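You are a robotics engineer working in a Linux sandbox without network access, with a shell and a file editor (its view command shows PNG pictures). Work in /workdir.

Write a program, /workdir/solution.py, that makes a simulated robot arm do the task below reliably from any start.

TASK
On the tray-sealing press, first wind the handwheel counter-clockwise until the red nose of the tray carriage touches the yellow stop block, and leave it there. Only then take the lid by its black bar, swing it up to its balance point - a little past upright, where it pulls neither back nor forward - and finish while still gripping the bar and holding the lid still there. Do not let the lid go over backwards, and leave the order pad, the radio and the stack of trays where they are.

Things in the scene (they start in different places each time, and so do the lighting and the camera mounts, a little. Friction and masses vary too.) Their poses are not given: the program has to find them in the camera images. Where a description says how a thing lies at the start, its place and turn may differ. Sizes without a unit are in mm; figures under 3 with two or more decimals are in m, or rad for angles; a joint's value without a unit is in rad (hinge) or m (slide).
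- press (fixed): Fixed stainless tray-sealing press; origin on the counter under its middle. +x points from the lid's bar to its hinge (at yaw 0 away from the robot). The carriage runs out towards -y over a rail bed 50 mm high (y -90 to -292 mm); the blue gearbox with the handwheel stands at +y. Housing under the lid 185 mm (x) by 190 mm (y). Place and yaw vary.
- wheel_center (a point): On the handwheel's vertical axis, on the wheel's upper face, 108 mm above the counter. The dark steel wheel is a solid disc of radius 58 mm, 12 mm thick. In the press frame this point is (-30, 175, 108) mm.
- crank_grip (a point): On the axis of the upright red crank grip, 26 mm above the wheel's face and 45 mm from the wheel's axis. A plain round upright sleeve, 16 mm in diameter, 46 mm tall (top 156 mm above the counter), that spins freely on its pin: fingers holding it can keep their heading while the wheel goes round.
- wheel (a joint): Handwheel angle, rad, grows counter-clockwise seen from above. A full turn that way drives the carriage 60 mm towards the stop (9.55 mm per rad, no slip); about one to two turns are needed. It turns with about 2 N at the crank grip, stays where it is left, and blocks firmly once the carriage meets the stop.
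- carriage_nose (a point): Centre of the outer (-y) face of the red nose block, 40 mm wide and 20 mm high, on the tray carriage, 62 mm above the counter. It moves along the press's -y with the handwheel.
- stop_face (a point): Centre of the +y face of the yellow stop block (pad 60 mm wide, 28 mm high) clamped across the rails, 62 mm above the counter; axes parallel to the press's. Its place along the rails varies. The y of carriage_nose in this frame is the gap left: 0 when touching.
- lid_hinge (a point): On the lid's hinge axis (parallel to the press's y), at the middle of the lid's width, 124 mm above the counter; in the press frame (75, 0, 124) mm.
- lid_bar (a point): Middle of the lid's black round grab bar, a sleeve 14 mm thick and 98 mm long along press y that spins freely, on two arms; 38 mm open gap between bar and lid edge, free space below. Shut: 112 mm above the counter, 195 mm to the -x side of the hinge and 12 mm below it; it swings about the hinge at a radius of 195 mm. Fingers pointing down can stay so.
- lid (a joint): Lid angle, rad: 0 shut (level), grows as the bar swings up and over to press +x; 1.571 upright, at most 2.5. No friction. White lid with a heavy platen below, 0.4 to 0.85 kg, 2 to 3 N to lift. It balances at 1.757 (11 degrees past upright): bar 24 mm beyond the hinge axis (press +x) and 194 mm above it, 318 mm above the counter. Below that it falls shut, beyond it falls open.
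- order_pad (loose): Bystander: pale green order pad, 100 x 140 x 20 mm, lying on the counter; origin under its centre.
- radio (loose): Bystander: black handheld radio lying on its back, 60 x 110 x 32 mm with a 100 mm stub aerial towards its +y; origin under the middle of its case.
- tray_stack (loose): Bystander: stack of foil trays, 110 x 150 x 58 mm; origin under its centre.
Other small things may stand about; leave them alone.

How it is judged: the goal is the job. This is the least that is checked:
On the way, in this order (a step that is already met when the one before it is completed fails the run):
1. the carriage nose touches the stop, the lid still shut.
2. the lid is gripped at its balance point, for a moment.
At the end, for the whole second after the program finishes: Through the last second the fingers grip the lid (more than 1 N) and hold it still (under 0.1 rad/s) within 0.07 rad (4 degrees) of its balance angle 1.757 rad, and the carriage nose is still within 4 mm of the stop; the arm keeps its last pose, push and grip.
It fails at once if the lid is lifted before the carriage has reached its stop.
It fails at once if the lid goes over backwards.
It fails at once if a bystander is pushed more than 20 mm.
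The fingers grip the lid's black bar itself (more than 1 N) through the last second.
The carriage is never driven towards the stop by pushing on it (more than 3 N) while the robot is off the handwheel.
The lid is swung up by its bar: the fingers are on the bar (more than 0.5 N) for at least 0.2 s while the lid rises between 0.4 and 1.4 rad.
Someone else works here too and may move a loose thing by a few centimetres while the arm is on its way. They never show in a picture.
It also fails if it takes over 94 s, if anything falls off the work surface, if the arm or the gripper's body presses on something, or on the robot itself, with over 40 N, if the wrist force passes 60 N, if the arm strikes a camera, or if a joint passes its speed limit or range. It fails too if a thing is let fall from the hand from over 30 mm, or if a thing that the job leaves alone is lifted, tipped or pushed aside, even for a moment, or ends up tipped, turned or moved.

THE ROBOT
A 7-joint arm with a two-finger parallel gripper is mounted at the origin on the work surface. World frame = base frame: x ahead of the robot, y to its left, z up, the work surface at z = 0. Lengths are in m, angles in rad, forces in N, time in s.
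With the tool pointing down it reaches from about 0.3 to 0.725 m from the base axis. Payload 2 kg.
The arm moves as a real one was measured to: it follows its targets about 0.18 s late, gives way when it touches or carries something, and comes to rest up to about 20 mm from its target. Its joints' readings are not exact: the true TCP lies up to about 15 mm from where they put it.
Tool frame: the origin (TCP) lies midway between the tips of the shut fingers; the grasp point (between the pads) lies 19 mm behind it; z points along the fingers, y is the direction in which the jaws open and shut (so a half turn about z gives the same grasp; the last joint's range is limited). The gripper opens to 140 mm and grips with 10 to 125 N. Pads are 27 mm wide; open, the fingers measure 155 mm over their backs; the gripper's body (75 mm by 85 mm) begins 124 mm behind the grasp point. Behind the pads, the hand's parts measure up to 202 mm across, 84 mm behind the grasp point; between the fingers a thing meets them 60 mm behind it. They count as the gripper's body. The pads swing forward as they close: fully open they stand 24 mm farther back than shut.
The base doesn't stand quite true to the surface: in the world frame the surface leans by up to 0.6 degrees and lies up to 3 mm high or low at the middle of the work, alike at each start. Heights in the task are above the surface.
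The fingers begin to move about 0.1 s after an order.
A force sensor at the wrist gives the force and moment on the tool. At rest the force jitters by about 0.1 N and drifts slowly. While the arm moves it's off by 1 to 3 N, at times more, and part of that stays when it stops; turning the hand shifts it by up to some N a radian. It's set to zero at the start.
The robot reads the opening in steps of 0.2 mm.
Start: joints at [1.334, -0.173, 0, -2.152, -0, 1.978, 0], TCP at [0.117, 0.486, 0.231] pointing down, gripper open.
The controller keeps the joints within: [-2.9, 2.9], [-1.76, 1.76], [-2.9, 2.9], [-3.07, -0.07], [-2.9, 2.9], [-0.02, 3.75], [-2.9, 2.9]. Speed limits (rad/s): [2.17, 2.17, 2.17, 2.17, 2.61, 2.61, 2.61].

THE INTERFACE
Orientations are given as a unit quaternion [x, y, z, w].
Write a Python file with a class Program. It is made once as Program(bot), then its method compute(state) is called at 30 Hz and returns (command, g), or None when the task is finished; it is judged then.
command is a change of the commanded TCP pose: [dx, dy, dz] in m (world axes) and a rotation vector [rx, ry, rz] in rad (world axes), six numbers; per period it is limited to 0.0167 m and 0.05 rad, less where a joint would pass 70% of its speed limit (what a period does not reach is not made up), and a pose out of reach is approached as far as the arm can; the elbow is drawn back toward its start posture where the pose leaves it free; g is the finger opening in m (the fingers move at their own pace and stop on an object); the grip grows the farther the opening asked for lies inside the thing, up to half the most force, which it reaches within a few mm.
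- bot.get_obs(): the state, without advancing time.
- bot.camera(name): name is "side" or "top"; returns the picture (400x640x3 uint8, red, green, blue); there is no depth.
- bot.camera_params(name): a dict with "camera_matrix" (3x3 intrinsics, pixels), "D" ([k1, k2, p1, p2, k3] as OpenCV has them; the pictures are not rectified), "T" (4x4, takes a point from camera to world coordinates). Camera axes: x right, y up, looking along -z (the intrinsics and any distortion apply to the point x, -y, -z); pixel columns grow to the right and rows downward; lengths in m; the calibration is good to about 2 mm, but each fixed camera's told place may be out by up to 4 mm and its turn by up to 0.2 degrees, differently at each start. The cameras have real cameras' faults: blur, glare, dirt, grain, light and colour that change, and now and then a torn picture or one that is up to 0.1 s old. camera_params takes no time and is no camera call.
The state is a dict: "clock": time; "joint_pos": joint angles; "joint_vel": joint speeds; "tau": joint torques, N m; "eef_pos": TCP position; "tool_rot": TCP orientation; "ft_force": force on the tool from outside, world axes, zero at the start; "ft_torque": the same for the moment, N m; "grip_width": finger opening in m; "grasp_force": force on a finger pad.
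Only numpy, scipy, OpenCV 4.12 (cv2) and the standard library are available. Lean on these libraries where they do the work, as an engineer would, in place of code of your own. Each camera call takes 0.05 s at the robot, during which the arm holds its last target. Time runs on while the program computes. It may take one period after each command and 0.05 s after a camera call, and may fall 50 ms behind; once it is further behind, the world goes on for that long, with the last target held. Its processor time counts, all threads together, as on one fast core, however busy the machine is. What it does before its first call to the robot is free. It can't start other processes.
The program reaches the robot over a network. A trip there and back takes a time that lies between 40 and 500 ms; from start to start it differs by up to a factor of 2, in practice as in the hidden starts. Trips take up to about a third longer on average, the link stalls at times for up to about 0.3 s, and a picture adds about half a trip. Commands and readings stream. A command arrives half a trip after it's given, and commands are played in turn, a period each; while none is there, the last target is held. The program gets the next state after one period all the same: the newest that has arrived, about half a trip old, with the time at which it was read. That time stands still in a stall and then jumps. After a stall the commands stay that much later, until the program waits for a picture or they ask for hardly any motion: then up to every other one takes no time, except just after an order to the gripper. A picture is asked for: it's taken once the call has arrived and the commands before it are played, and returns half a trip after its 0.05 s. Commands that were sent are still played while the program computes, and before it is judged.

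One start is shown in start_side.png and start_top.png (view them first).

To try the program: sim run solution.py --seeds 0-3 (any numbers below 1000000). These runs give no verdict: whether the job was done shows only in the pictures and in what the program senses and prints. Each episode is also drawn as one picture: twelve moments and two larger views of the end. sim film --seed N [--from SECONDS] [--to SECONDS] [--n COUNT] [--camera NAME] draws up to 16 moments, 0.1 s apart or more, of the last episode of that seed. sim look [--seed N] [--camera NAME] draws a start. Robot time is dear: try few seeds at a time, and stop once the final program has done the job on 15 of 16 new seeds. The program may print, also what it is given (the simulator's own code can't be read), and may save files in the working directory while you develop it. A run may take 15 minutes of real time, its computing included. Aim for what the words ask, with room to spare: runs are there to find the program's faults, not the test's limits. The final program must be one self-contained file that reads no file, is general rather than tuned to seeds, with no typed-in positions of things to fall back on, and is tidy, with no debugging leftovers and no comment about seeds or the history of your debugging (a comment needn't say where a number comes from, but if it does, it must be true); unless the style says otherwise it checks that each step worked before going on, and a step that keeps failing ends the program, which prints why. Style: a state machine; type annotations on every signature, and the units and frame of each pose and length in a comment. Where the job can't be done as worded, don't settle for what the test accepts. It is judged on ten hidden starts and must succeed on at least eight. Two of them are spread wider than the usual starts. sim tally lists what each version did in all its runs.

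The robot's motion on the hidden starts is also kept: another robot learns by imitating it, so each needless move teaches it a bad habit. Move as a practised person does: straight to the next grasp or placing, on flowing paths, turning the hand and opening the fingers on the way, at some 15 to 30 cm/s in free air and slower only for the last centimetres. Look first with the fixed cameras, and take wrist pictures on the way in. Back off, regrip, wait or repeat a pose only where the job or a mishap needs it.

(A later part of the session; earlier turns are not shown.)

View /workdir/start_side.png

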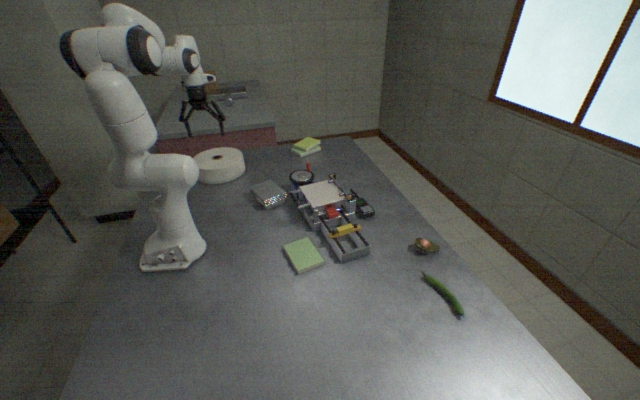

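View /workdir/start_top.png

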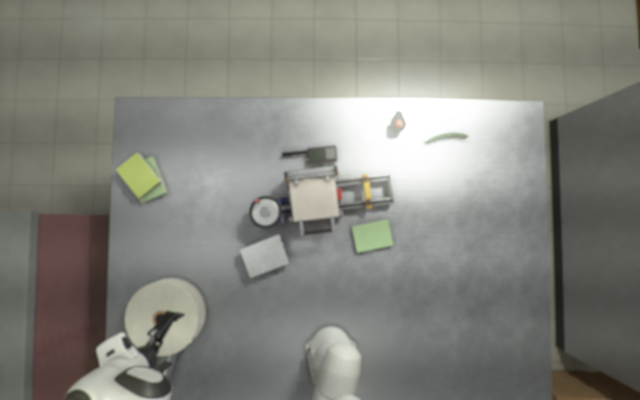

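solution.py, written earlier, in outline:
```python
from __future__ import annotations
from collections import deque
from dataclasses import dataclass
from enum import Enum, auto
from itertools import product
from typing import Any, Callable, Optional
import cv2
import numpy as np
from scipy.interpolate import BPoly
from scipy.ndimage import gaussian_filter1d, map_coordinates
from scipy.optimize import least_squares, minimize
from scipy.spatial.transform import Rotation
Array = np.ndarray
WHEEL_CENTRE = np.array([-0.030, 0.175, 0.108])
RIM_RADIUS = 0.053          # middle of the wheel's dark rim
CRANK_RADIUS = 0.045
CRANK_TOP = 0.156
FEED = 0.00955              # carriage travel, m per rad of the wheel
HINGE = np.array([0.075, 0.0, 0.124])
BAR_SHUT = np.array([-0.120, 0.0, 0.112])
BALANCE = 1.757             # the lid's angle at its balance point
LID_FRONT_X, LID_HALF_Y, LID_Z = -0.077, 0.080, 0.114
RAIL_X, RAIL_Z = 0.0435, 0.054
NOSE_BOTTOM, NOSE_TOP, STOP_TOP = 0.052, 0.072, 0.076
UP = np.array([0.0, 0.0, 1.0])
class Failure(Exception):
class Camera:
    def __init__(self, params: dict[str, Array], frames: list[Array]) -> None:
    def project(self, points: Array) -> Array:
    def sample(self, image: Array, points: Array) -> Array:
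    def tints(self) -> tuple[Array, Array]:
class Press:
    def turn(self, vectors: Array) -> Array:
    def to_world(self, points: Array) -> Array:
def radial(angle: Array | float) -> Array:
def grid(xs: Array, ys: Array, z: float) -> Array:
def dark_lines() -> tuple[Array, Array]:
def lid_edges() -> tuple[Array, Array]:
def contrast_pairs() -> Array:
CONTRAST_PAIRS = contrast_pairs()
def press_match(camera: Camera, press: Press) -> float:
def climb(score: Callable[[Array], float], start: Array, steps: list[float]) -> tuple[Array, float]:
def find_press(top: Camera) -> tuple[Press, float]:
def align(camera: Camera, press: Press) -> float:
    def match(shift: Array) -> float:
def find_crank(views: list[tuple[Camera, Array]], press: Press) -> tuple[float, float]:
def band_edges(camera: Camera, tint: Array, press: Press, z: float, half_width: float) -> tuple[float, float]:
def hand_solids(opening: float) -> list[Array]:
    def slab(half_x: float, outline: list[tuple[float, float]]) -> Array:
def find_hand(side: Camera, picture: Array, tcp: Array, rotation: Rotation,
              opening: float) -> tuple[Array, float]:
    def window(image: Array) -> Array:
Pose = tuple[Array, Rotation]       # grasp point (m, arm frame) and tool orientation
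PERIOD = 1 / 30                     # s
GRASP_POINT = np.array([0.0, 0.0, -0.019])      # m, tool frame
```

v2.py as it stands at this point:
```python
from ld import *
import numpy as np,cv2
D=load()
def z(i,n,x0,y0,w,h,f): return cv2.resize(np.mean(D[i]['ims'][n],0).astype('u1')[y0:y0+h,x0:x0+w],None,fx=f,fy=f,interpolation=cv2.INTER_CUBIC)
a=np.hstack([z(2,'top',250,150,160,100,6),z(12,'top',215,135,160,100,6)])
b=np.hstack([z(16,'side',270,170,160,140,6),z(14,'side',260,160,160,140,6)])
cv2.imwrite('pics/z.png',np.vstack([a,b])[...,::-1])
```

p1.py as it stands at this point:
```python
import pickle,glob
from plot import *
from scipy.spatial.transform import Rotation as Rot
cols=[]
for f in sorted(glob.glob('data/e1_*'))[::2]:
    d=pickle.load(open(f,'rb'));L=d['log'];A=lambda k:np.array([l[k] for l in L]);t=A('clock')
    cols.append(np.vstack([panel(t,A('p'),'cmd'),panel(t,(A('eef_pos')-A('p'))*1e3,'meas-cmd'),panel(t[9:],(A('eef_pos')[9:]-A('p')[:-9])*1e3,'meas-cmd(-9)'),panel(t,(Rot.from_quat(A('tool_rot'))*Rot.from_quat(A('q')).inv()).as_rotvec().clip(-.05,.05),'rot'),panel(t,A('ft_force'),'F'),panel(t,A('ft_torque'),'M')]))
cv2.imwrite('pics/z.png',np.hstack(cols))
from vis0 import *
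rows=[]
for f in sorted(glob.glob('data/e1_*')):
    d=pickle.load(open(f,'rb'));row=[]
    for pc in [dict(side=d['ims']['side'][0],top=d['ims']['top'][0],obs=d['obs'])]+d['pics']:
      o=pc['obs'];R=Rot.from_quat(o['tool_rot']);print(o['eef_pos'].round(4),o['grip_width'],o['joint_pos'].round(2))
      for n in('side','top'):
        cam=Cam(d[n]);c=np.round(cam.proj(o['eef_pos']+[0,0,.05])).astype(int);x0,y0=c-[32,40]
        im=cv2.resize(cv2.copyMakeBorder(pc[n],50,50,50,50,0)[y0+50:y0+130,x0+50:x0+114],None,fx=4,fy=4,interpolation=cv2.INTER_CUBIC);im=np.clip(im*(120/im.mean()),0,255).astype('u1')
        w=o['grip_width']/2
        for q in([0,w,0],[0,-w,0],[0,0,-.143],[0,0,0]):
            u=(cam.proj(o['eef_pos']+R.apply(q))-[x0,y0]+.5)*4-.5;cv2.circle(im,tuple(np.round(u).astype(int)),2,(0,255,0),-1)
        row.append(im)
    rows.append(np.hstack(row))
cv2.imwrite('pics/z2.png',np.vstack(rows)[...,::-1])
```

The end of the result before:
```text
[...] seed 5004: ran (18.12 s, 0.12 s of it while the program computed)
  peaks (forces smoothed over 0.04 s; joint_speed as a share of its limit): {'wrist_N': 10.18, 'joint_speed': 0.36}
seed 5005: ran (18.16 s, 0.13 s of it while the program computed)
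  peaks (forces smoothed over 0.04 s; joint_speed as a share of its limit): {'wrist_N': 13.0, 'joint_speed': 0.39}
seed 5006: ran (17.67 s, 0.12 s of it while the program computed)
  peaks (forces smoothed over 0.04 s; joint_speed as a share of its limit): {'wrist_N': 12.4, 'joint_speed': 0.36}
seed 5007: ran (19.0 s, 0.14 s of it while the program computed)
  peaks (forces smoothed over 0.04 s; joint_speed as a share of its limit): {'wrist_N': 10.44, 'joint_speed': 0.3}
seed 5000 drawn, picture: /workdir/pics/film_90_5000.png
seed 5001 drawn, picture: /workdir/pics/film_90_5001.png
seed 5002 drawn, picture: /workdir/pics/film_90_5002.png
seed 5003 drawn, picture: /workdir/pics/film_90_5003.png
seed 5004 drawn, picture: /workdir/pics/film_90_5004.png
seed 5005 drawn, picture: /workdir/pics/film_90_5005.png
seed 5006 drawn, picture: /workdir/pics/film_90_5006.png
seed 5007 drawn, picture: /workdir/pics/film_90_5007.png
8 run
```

```bash
cd /workdir; sim run solution.py --seeds 5008-5015 | grep -v drawn; mkdir -p old; mv data/g_* old/
cat > g1.py <<'E'
import pickle,time
class Program:
    def __init__(s,bot):
        d={n:bot.camera_params(n) for n in('side','top')};d['ims']={n:[bot.camera(n)] for n in('side','top')}
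        f='/workdir/data/g_%d.pkl'%time.time_ns();pickle.dump(d,open(f,'wb'));print(f)
    def compute(s,st): return None
E
sim run g1.py --seeds 5000-5015 | grep -o '/workdir/data/g_.*pkl' > order.txt; wc -l order.txt; ls pics | grep _50 | head -40
```

```text
seed 5008: ran (18.54 s, 0.14 s of it while the program computed)
  peaks (forces smoothed over 0.04 s; joint_speed as a share of its limit): {'wrist_N': 9.45, 'joint_speed': 0.37}
seed 5009: ran (18.64 s, 0.14 s of it while the program computed)
  peaks (forces smoothed over 0.04 s; joint_speed as a share of its limit): {'wrist_N': 10.58, 'joint_speed': 0.41}
seed 5010: ran (17.77 s, 0.14 s of it while the program computed)
  peaks (forces smoothed over 0.04 s; joint_speed as a share of its limit): {'wrist_N': 14.18, 'joint_speed': 0.39}
seed 5011: ran (18.54 s, 0.13 s of it while the program computed)
  peaks (forces smoothed over 0.04 s; joint_speed as a share of its limit): {'wrist_N': 11.5, 'joint_speed': 0.38}
seed 5012: ran (16.92 s, 0.12 s of it while the program computed)
  peaks (forces smoothed over 0.04 s; joint_speed as a share of its limit): {'wrist_N': 10.93, 'joint_speed': 0.42}
seed 5013: ran (18.2 s, 0.1 s of it while the program computed)
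  peaks (forces smoothed over 0.04 s; joint_speed as a share of its limit): {'wrist_N': 11.0, 'joint_speed': 0.49}
seed 5014: ran (16.5 s, 0.12 s of it while the program computed)
  peaks (forces smoothed over 0.04 s; joint_speed as a share of its limit): {'wrist_N': 10.75, 'joint_speed': 0.36}
seed 5015: ran (16.55 s, 0.13 s of it while the program computed)
  peaks (forces smoothed over 0.04 s; joint_speed as a share of its limit): {'wrist_N': 10.8, 'joint_speed': 0.36}
8 run
16 order.txt
film_90_5000.png
film_90_5001.png
film_90_5002.png
film_90_5003.png
film_90_5004.png
film_90_5005.png
film_90_5006.png
film_90_5007.png
film_98_5008.png
film_98_5009.png
film_98_5010.png
film_98_5011.png
film_98_5012.png
film_98_5013.png
film_98_5014.png
film_98_5015.png
```

```bash
cd /workdir; cat > fin.py <<'E'
import glob,pickle,sys,solution as S
from solution import *
T=[];N=[]
CP=S.CONTRAST_PAIRS.copy();keep=np.r_[0:40,54:86,86:126,140:172]
for k,f in enumerate(open('order.txt').read().split()):
    d=pickle.load(open(f,'rb'));S.CONTRAST_PAIRS=CP;p,m=find_press(Camera(d['top'],d['ims']['top']))
    film=cv2.imread(glob.glob('pics/film_*_%d.png'%(5000+k))[0])[...,::-1];im=np.ascontiguousarray(film[675:1125,600:1200])
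    F=290.2*450/400;side=Camera(dict(d['side'],camera_matrix=np.array([[F,0,299.5],[0,F,224.5],[0,0,1]])),[im])
    S.CONTRAST_PAIRS=CP[:,keep];ms=align(side,p);print(5000+k,np.round([p.x,p.y,p.yaw],2),round(ms,2),side.shift.round(1))
    w,h,z=34,68,7;x0,y0=np.round(side.project(p.to_world(HINGE+bar_from_hinge(BALANCE)*.72+[0,-.03,0]))).astype(int)-[w//2,h//2]
    t=cv2.resize(im[y0:y0+h,x0:x0+w],None,fx=z,fy=z,interpolation=cv2.INTER_CUBIC);t=np.clip(t*(125/t.mean()),0,255).astype('u1')
    for da,col in((-.07,(255,0,0)),(0,(0,255,0)),(.07,(255,0,0))):
        R=Rotation.from_rotvec([0,BALANCE+da,0])
        for P in list(np.linspace([-.12,-.055,.112],[-.085,-.055,.112],4))+list(np.linspace([-.075,-.08,.112],[.02,-.08,.112],6)):
            cv2.circle(t,tuple(np.int32(((side.project(p.to_world(R.apply(P-HINGE)+HINGE))-[x0,y0]+.5)*z-.5)*16)),24,col,-1,cv2.LINE_AA,4)
    cv2.putText(t,str(5000+k),(5,20),0,.6,(0,255,255));T.append(t)
    N.append(cv2.resize(film[675+130:675+330,190:430],None,fx=2,fy=2,interpolation=cv2.INTER_CUBIC))
cv2.imwrite('pics/z.png',np.vstack([np.hstack(T[:8]),np.hstack(T[8:])])[...,::-1])
cv2.imwrite('pics/z2.png',np.vstack([np.hstack(N[i:i+4]) for i in range(0,16,4)])[...,::-1])
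E
python3 fin.py
```

View /workdir/pics/z.png

View /workdir/pics/z2.png

View /workdir/pics/film_98_5010.png

```text
5000 [ 0.58  0.06 -0.23] 0.49 [-0.3  0.5]
5001 [0.61 0.04 0.05] 0.46 [-1.   0.8]
5002 [ 0.61  0.11 -0.15] 0.4 [-0.4  2.3]
5003 [ 0.58 -0.   -0.09] 0.65 [-0.2  0.8]
5004 [0.61 0.02 0.08] 0.48 [1.  0.9]
5005 [0.57 0.1  0.05] 0.57 [1.1 0.2]
5006 [ 0.59 -0.04 -0.02] 0.59 [0.7 0.4]
5007 [ 0.63 -0.01  0.04] 0.51 [0.4 0.4]
5008 [0.64 0.02 0.1 ] 0.45 [0.2 1.2]
5009 [ 0.55  0.03 -0.09] 0.49 [-0.9  0.6]
5010 [ 0.58 -0.15 -0.21] 0.59 [-2.6  0.4]
5011 [ 0.62 -0.12 -0.14] 0.39 [-1.8  1.4]
5012 [ 0.56  0.08 -0.01] 0.37 [0.4 1.4]
5013 [ 0.59  0.15 -0.14] 0.44 [-1.5  1. ]
5014 [0.55 0.06 0.03] 0.49 [-0.5  0.3]
5015 [ 0.56 -0.06 -0.02] 0.52 [-0.9  1.1]
```

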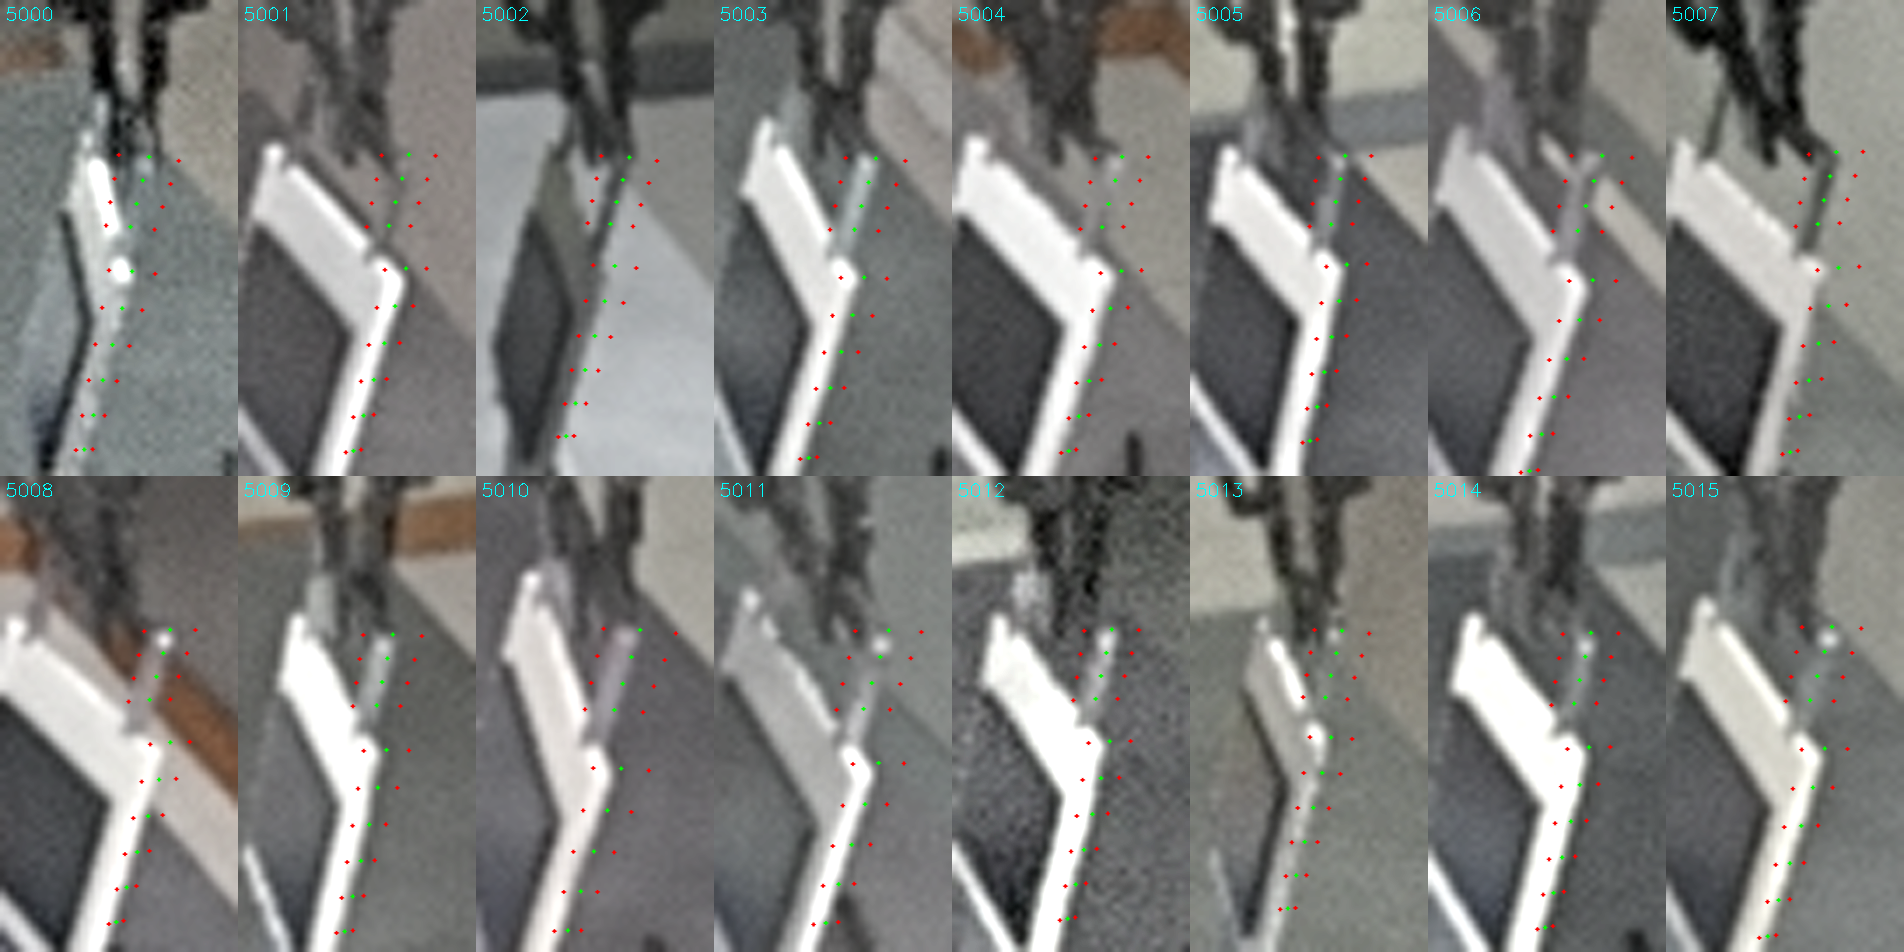

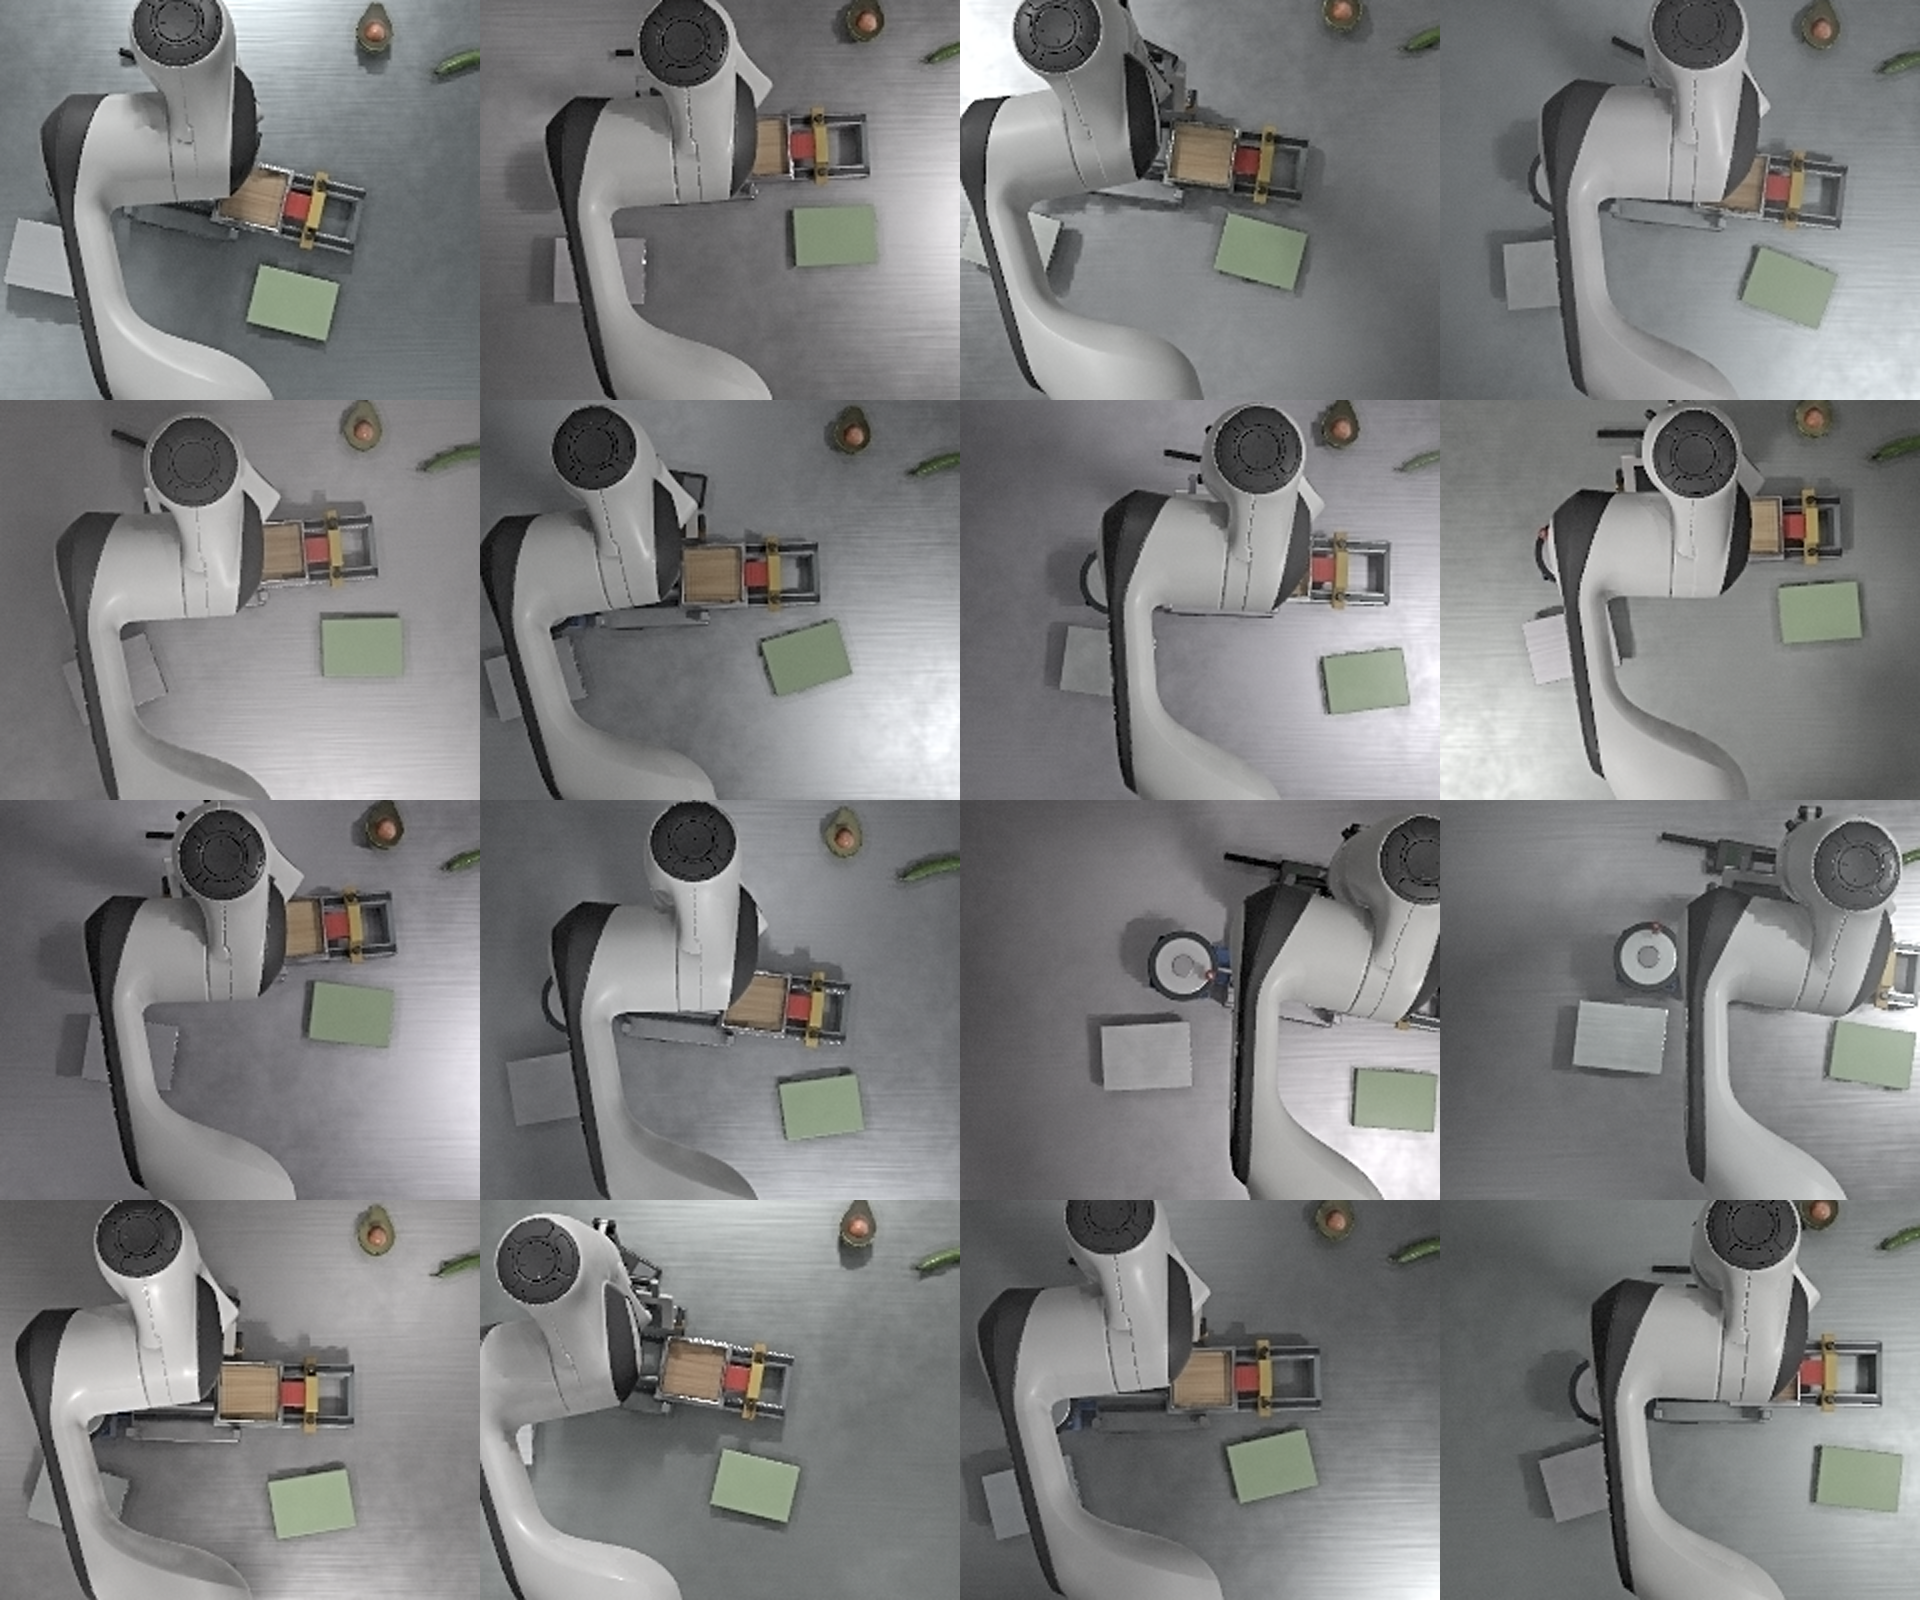

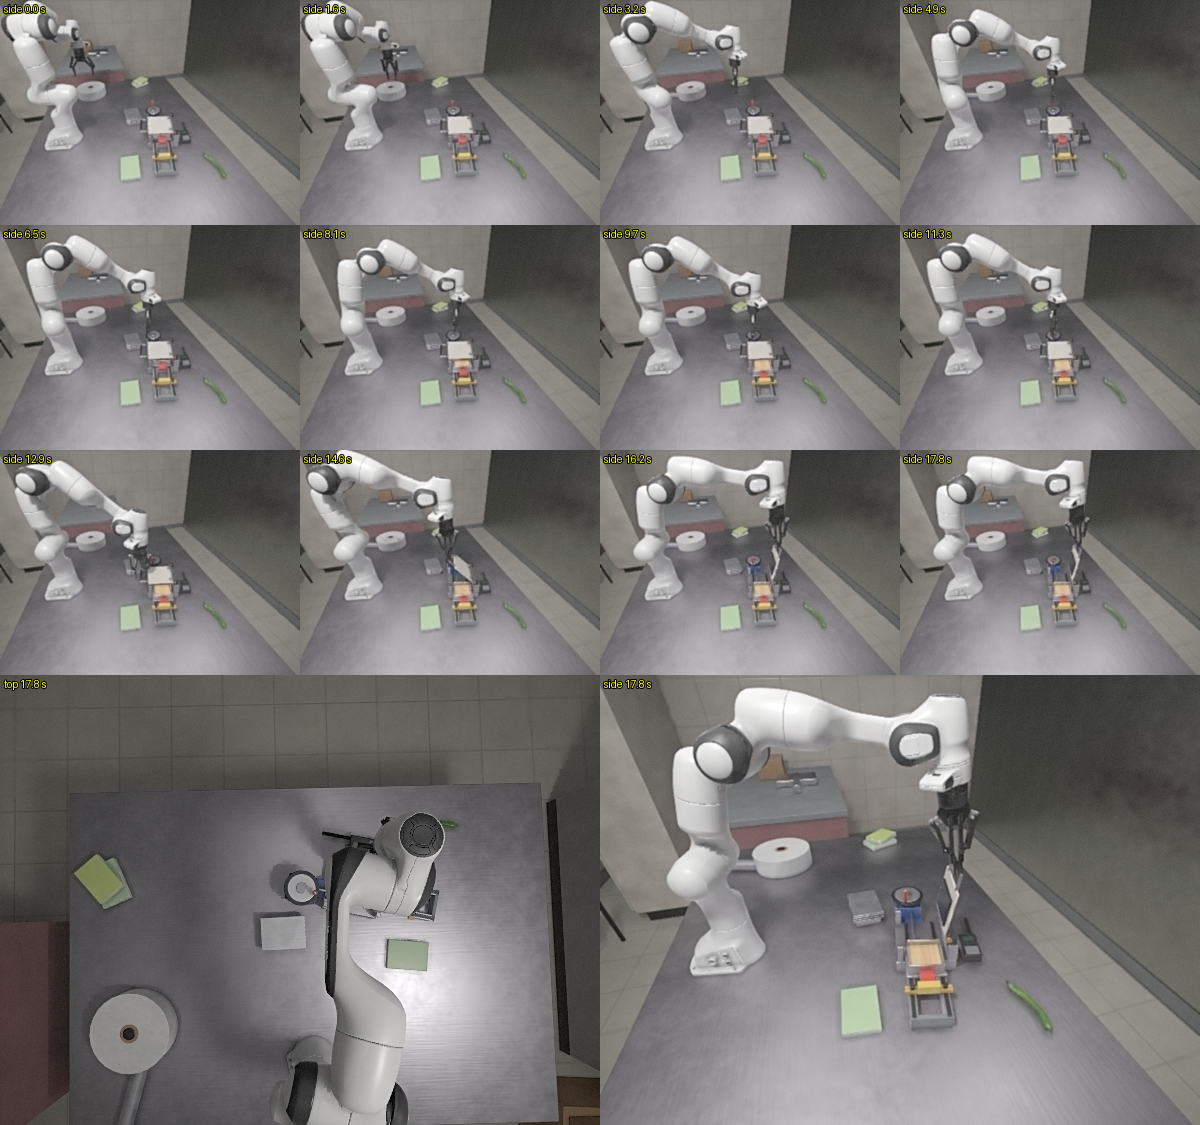

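View /workdir/pics/film_98_5011.png

```bash
cd /workdir; mkdir -p scratch; for f in *.py *.npy order.txt old data; do [ "$f" != solution.py ] && mv "$f" scratch/; done; rm -rf __pycache__; ls; grep -n 'open(\|seed\|pickle' solution.py; wc -l solution.py; sim tally
```

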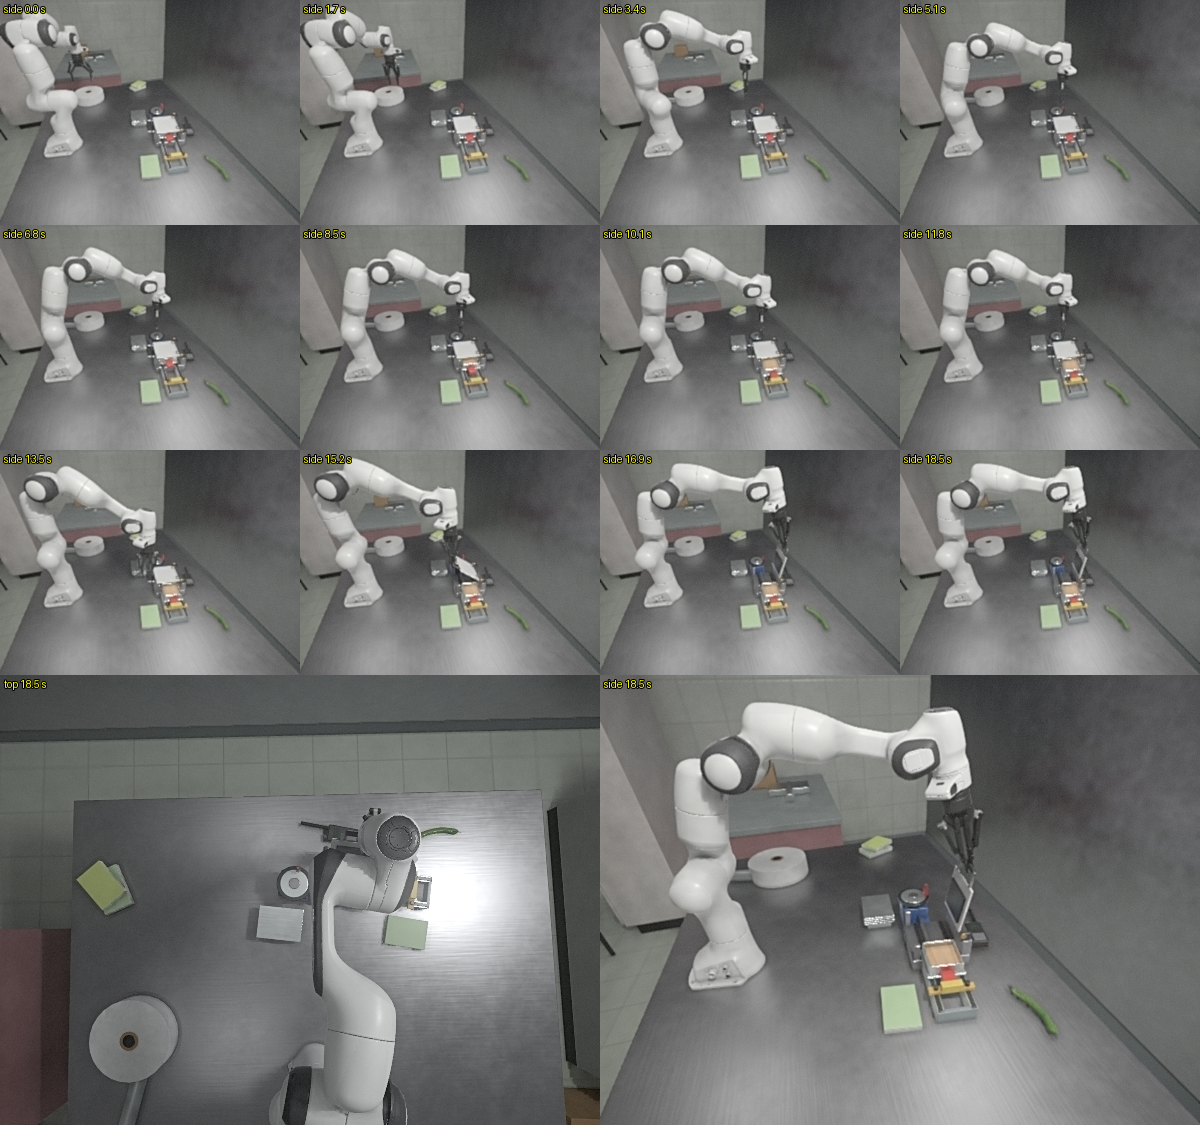

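```text
pics
scratch
solution.py
start_side.png
start_top.png
700 solution.py
version 1, grab.py: 2 runs, on seeds 0-1; peak wrist force 0 N, highest fall 0 mm, largest shift of a thing to be left alone 0 mm
version 2, grab.py: 19 runs, on seeds 2-19,116; peak wrist force 0 N, highest fall 0 mm, largest shift of a thing to be left alone 0 mm
version 3, exp1.py: 3 runs, on seeds 0-2; peak wrist force 2 N, highest fall 0 mm, largest shift of a thing to be left alone 0 mm
version 4, dev.py: 2 runs, on seeds 0-1; peak wrist force 12 N, highest fall 0 mm, largest shift of a thing to be left alone 0 mm
version 5, dev.py: 6 runs, on seeds 2-7; peak wrist force 15 N, highest fall 0 mm, largest shift of a thing to be left alone 0 mm
version 6, dev.py: 8 runs, on seeds 8-15; peak wrist force 13 N, highest fall 0 mm, largest shift of a thing to be left alone 0 mm
version 7, inj.py: 2 runs, on seeds 16-17; peak wrist force 26 N, highest fall 0 mm, largest shift of a thing to be left alone 0 mm
version 8, dev.py: 4 runs, on seeds 18-21; peak wrist force 12 N, highest fall 0 mm, largest shift of a thing to be left alone 0 mm
version 9, lk.py: 32 runs, on seeds 100-131; peak wrist force 0 N, highest fall 0 mm, largest shift of a thing to be left alone 0 mm
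version 10, dev.py: 4 runs, on seeds 108,114,116,129; peak wrist force 15 N, highest fall 0 mm, largest shift of a thing to be left alone 0 mm
version 11, solution.py as it stands: 16 runs, on seeds 5000-5015; peak wrist force 14 N, highest fall 0 mm, largest shift of a thing to be left alone 0 mm
version 12, g1.py: 16 runs, on seeds 5000-5015; peak wrist force 0 N, highest fall 0 mm, largest shift of a thing to be left alone 0 mm
```

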